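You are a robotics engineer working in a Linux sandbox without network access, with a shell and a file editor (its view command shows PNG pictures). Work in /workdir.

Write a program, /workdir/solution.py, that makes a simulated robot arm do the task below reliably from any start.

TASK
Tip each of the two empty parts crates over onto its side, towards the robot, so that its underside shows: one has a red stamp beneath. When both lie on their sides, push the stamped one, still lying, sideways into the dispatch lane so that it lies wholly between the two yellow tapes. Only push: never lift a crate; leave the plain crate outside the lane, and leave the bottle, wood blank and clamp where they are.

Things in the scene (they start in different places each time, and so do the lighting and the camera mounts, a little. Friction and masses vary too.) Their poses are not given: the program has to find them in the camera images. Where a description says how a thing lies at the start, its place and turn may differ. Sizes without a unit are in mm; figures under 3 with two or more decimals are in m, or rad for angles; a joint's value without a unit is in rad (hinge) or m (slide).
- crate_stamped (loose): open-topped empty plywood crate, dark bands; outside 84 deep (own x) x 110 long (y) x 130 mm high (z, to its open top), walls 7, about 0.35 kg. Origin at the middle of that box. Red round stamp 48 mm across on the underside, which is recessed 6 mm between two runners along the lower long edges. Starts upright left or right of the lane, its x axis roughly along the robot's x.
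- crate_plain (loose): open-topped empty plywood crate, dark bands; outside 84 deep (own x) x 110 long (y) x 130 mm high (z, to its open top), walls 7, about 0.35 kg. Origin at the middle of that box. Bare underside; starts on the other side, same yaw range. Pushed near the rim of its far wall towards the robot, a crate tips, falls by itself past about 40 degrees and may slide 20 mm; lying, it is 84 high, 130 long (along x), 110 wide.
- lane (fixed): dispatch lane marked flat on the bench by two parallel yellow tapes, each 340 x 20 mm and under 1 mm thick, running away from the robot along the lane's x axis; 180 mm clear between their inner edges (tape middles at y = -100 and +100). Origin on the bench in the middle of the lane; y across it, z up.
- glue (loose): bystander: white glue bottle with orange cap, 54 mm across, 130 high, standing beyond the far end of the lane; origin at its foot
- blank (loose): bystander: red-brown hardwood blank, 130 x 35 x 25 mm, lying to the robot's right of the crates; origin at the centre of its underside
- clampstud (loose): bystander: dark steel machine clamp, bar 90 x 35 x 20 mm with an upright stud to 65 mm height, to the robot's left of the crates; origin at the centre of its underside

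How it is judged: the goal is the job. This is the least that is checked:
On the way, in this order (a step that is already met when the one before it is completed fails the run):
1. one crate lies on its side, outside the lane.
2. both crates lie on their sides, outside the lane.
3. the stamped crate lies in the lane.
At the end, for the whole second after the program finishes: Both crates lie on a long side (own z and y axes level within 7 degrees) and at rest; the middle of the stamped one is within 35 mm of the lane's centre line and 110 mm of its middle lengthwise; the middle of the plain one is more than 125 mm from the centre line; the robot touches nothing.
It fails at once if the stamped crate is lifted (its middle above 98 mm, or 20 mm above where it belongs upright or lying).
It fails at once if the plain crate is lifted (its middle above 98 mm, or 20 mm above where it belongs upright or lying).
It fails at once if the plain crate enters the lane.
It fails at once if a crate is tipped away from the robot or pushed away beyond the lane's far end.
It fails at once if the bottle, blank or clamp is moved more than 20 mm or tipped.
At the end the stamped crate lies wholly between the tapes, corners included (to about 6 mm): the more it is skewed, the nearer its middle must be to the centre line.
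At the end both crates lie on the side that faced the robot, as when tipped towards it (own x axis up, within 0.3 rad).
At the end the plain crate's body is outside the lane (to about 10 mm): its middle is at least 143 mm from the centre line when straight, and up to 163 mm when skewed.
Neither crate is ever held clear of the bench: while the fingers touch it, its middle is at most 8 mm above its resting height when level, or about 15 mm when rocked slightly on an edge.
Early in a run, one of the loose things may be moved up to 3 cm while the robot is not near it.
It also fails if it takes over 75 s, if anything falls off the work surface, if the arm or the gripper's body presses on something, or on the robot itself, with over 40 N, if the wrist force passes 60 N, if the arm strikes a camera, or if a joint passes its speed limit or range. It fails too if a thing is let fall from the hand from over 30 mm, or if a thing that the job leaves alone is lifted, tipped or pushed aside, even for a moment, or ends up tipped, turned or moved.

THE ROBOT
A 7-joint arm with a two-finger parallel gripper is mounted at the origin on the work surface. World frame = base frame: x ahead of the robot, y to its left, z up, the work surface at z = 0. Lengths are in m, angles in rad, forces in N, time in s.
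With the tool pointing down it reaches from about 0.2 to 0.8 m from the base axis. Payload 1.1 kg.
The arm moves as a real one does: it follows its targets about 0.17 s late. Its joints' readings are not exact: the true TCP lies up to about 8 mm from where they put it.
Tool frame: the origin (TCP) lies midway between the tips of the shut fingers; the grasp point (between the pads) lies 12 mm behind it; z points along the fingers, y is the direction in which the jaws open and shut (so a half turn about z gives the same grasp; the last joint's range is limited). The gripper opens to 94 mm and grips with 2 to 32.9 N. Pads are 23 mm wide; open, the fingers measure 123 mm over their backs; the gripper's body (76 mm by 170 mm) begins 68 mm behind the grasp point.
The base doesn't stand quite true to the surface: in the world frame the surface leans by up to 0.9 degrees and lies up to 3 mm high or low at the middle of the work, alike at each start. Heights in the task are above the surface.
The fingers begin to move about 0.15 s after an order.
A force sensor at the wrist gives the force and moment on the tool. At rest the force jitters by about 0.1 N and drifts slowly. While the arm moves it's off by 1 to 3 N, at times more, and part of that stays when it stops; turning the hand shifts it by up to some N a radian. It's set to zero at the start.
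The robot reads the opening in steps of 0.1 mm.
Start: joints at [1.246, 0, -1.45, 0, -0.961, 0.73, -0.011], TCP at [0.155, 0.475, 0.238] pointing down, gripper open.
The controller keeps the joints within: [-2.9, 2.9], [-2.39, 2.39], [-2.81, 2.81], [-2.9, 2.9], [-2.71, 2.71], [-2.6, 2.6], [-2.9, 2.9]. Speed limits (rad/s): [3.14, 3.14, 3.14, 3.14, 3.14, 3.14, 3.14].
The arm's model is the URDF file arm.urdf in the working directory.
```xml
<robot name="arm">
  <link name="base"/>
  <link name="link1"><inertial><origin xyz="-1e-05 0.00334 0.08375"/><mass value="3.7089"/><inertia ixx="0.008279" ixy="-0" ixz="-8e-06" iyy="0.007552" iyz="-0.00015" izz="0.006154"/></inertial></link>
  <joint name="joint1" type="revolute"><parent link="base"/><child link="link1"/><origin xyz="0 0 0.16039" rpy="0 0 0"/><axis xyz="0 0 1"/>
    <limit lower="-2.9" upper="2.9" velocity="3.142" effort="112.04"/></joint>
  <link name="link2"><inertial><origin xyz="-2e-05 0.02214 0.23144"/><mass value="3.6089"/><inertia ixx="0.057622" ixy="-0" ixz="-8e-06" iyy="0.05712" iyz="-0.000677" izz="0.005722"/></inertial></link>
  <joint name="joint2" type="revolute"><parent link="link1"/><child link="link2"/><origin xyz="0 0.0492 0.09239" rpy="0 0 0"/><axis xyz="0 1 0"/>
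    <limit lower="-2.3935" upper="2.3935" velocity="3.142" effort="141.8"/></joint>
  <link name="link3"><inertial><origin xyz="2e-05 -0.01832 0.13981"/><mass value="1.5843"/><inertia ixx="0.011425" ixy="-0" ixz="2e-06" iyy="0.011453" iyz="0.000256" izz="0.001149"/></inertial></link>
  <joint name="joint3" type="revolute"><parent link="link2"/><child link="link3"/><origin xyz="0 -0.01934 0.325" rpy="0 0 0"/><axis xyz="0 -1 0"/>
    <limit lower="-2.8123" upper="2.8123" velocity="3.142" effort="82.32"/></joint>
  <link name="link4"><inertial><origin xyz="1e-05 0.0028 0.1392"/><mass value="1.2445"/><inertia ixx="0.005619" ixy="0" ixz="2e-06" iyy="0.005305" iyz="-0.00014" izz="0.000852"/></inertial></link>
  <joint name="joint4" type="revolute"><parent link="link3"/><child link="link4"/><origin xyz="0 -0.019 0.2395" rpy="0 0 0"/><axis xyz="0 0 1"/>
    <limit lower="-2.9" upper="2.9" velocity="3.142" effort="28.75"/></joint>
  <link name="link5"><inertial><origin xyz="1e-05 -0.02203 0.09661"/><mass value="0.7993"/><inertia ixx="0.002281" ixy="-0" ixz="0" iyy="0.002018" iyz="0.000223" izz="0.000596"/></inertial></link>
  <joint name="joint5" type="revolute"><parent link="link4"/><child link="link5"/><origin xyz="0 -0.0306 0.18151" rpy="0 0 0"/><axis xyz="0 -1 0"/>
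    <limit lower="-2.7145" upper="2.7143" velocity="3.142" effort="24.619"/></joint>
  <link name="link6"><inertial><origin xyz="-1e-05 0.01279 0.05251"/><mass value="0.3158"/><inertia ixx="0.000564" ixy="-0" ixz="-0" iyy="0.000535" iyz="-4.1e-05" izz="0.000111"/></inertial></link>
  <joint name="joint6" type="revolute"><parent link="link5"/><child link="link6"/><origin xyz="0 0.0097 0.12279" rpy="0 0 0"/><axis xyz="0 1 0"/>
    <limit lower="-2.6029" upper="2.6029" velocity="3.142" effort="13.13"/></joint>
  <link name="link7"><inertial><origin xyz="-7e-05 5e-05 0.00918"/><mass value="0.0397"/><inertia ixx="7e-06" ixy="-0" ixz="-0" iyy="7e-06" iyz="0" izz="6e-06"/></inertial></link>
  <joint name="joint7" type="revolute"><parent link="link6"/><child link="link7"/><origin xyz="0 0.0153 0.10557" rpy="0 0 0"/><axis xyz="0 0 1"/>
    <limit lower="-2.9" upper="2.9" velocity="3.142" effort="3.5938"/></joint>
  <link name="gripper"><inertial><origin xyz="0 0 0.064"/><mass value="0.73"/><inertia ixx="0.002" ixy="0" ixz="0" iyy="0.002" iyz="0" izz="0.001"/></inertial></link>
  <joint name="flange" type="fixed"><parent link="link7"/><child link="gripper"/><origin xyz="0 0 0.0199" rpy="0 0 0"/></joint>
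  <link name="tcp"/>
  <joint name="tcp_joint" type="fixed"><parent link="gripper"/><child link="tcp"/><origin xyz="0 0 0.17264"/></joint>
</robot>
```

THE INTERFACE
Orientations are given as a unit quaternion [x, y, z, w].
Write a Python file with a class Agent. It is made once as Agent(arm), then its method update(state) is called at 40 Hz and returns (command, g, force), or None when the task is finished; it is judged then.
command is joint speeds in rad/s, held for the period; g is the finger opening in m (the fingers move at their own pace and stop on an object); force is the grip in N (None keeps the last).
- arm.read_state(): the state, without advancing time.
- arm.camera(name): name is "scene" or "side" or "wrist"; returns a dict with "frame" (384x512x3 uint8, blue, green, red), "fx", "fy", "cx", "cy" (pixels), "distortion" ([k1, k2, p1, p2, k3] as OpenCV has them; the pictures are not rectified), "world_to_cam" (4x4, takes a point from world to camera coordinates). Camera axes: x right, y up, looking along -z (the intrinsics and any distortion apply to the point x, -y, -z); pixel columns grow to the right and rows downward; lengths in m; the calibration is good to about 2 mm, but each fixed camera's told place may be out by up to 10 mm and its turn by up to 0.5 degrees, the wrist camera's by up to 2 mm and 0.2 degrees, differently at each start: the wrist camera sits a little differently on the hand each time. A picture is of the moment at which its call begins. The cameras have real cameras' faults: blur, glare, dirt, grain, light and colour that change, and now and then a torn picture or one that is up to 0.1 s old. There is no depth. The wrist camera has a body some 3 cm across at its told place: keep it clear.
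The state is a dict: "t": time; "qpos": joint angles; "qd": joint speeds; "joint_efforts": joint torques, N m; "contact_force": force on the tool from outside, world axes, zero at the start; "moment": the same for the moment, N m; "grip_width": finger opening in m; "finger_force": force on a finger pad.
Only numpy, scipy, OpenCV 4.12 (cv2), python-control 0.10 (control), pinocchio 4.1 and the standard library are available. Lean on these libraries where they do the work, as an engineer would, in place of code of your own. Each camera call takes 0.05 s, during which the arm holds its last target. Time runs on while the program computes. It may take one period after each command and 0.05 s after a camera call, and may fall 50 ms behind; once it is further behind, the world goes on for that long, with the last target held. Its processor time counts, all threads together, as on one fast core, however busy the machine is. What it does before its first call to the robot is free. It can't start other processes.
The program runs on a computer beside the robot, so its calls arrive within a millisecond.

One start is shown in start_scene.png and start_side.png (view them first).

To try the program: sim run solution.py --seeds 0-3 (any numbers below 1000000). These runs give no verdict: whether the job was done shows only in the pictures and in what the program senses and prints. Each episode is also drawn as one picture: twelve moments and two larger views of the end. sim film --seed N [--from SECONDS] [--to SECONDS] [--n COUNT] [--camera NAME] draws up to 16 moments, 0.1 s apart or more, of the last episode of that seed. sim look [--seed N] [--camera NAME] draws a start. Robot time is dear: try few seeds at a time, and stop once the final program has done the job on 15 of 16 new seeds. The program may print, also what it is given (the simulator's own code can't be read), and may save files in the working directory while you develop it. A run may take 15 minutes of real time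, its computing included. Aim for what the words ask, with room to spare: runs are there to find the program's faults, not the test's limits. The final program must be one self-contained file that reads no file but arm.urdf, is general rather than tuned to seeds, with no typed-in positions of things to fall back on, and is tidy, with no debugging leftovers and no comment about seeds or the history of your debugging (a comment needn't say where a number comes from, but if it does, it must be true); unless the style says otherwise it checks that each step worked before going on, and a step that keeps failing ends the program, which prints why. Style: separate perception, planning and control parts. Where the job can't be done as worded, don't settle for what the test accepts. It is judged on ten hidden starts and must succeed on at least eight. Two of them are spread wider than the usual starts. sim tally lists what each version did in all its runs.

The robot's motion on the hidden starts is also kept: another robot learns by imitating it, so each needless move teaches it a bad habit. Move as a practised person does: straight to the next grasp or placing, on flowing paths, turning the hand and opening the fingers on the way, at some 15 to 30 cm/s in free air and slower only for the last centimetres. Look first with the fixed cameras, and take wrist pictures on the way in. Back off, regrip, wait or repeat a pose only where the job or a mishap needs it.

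```bash
cd /workdir; ls -la; sim --help; nproc; python3 -V
```

View /workdir/start_scene.png

View /workdir/start_side.png

```text
total 664
drwxr-xr-x  3 agent agent   4096 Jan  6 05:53 .
drwxr-xr-x 23 root  root    4096 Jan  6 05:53 ..
-rw-r--r--  1 agent agent   3451 Jan  1  1970 arm.urdf
drwxr-xr-x  2 agent agent   4096 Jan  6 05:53 pics
-rw-r--r--  1 agent agent 456248 Jan  1  1970 start_scene.png
-rw-r--r--  1 agent agent 203660 Jan  1  1970 start_side.png
usage: sim [-h] {run,look,film,tally} ...

positional arguments:
  {run,look,film,tally}

options:
  -h, --help            show this help message and exit
4
Python 3.13.15
```

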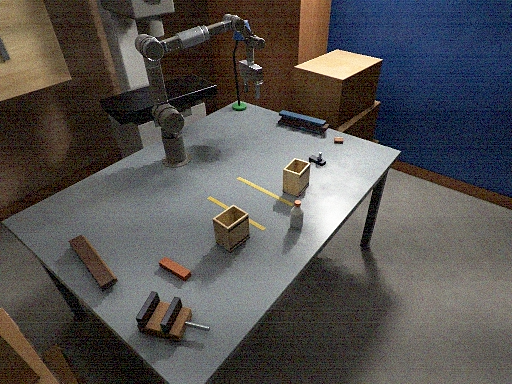

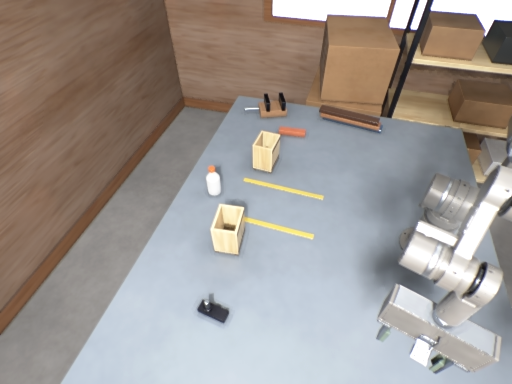

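```bash
cd /workdir; for c in run look film tally; do sim $c --help; done; ls pics; cat arm.urdf | head -5; sim look --seed 1; sim look --seed 1 --camera wrist; ls pics
```

```text
usage: sim run [-h] [--seeds SEEDS] [--film] program

positional arguments:
  program

options:
  -h, --help     show this help message and exit
  --seeds SEEDS
  --film
usage: sim look [-h] [--seed SEED] [--camera CAMERA]

options:
  -h, --help       show this help message and exit
  --seed SEED
  --camera CAMERA
usage: sim film [-h] [--seed SEED] [--from START] [--to STOP] [--n N]
                [--camera CAMERA]

options:
  -h, --help       show this help message and exit
  --seed SEED
  --from START
  --to STOP
  --n N
  --camera CAMERA
usage: sim tally [-h] [program]

positional arguments:
  program

options:
  -h, --help  show this help message and exit
<robot name="arm">
  <link name="base"/>
  <link name="link1"><inertial><origin xyz="-1e-05 0.00334 0.08375"/><mass value="3.7089"/><inertia ixx="0.008279" ixy="-0" ixz="-8e-06" iyy="0.007552" iyz="-0.00015" izz="0.006154"/></inertial></link>
  <joint name="joint1" type="revolute"><parent link="base"/><child link="link1"/><origin xyz="0 0 0.16039" rpy="0 0 0"/><axis xyz="0 0 1"/>
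    <limit lower="-2.9" upper="2.9" velocity="3.142" effort="112.04"/></joint>
picture: /workdir/pics/look_1.png
picture: /workdir/pics/look_2.png
look_1.png
look_2.png
```

View /workdir/pics/look_1.png

View /workdir/pics/look_2.png

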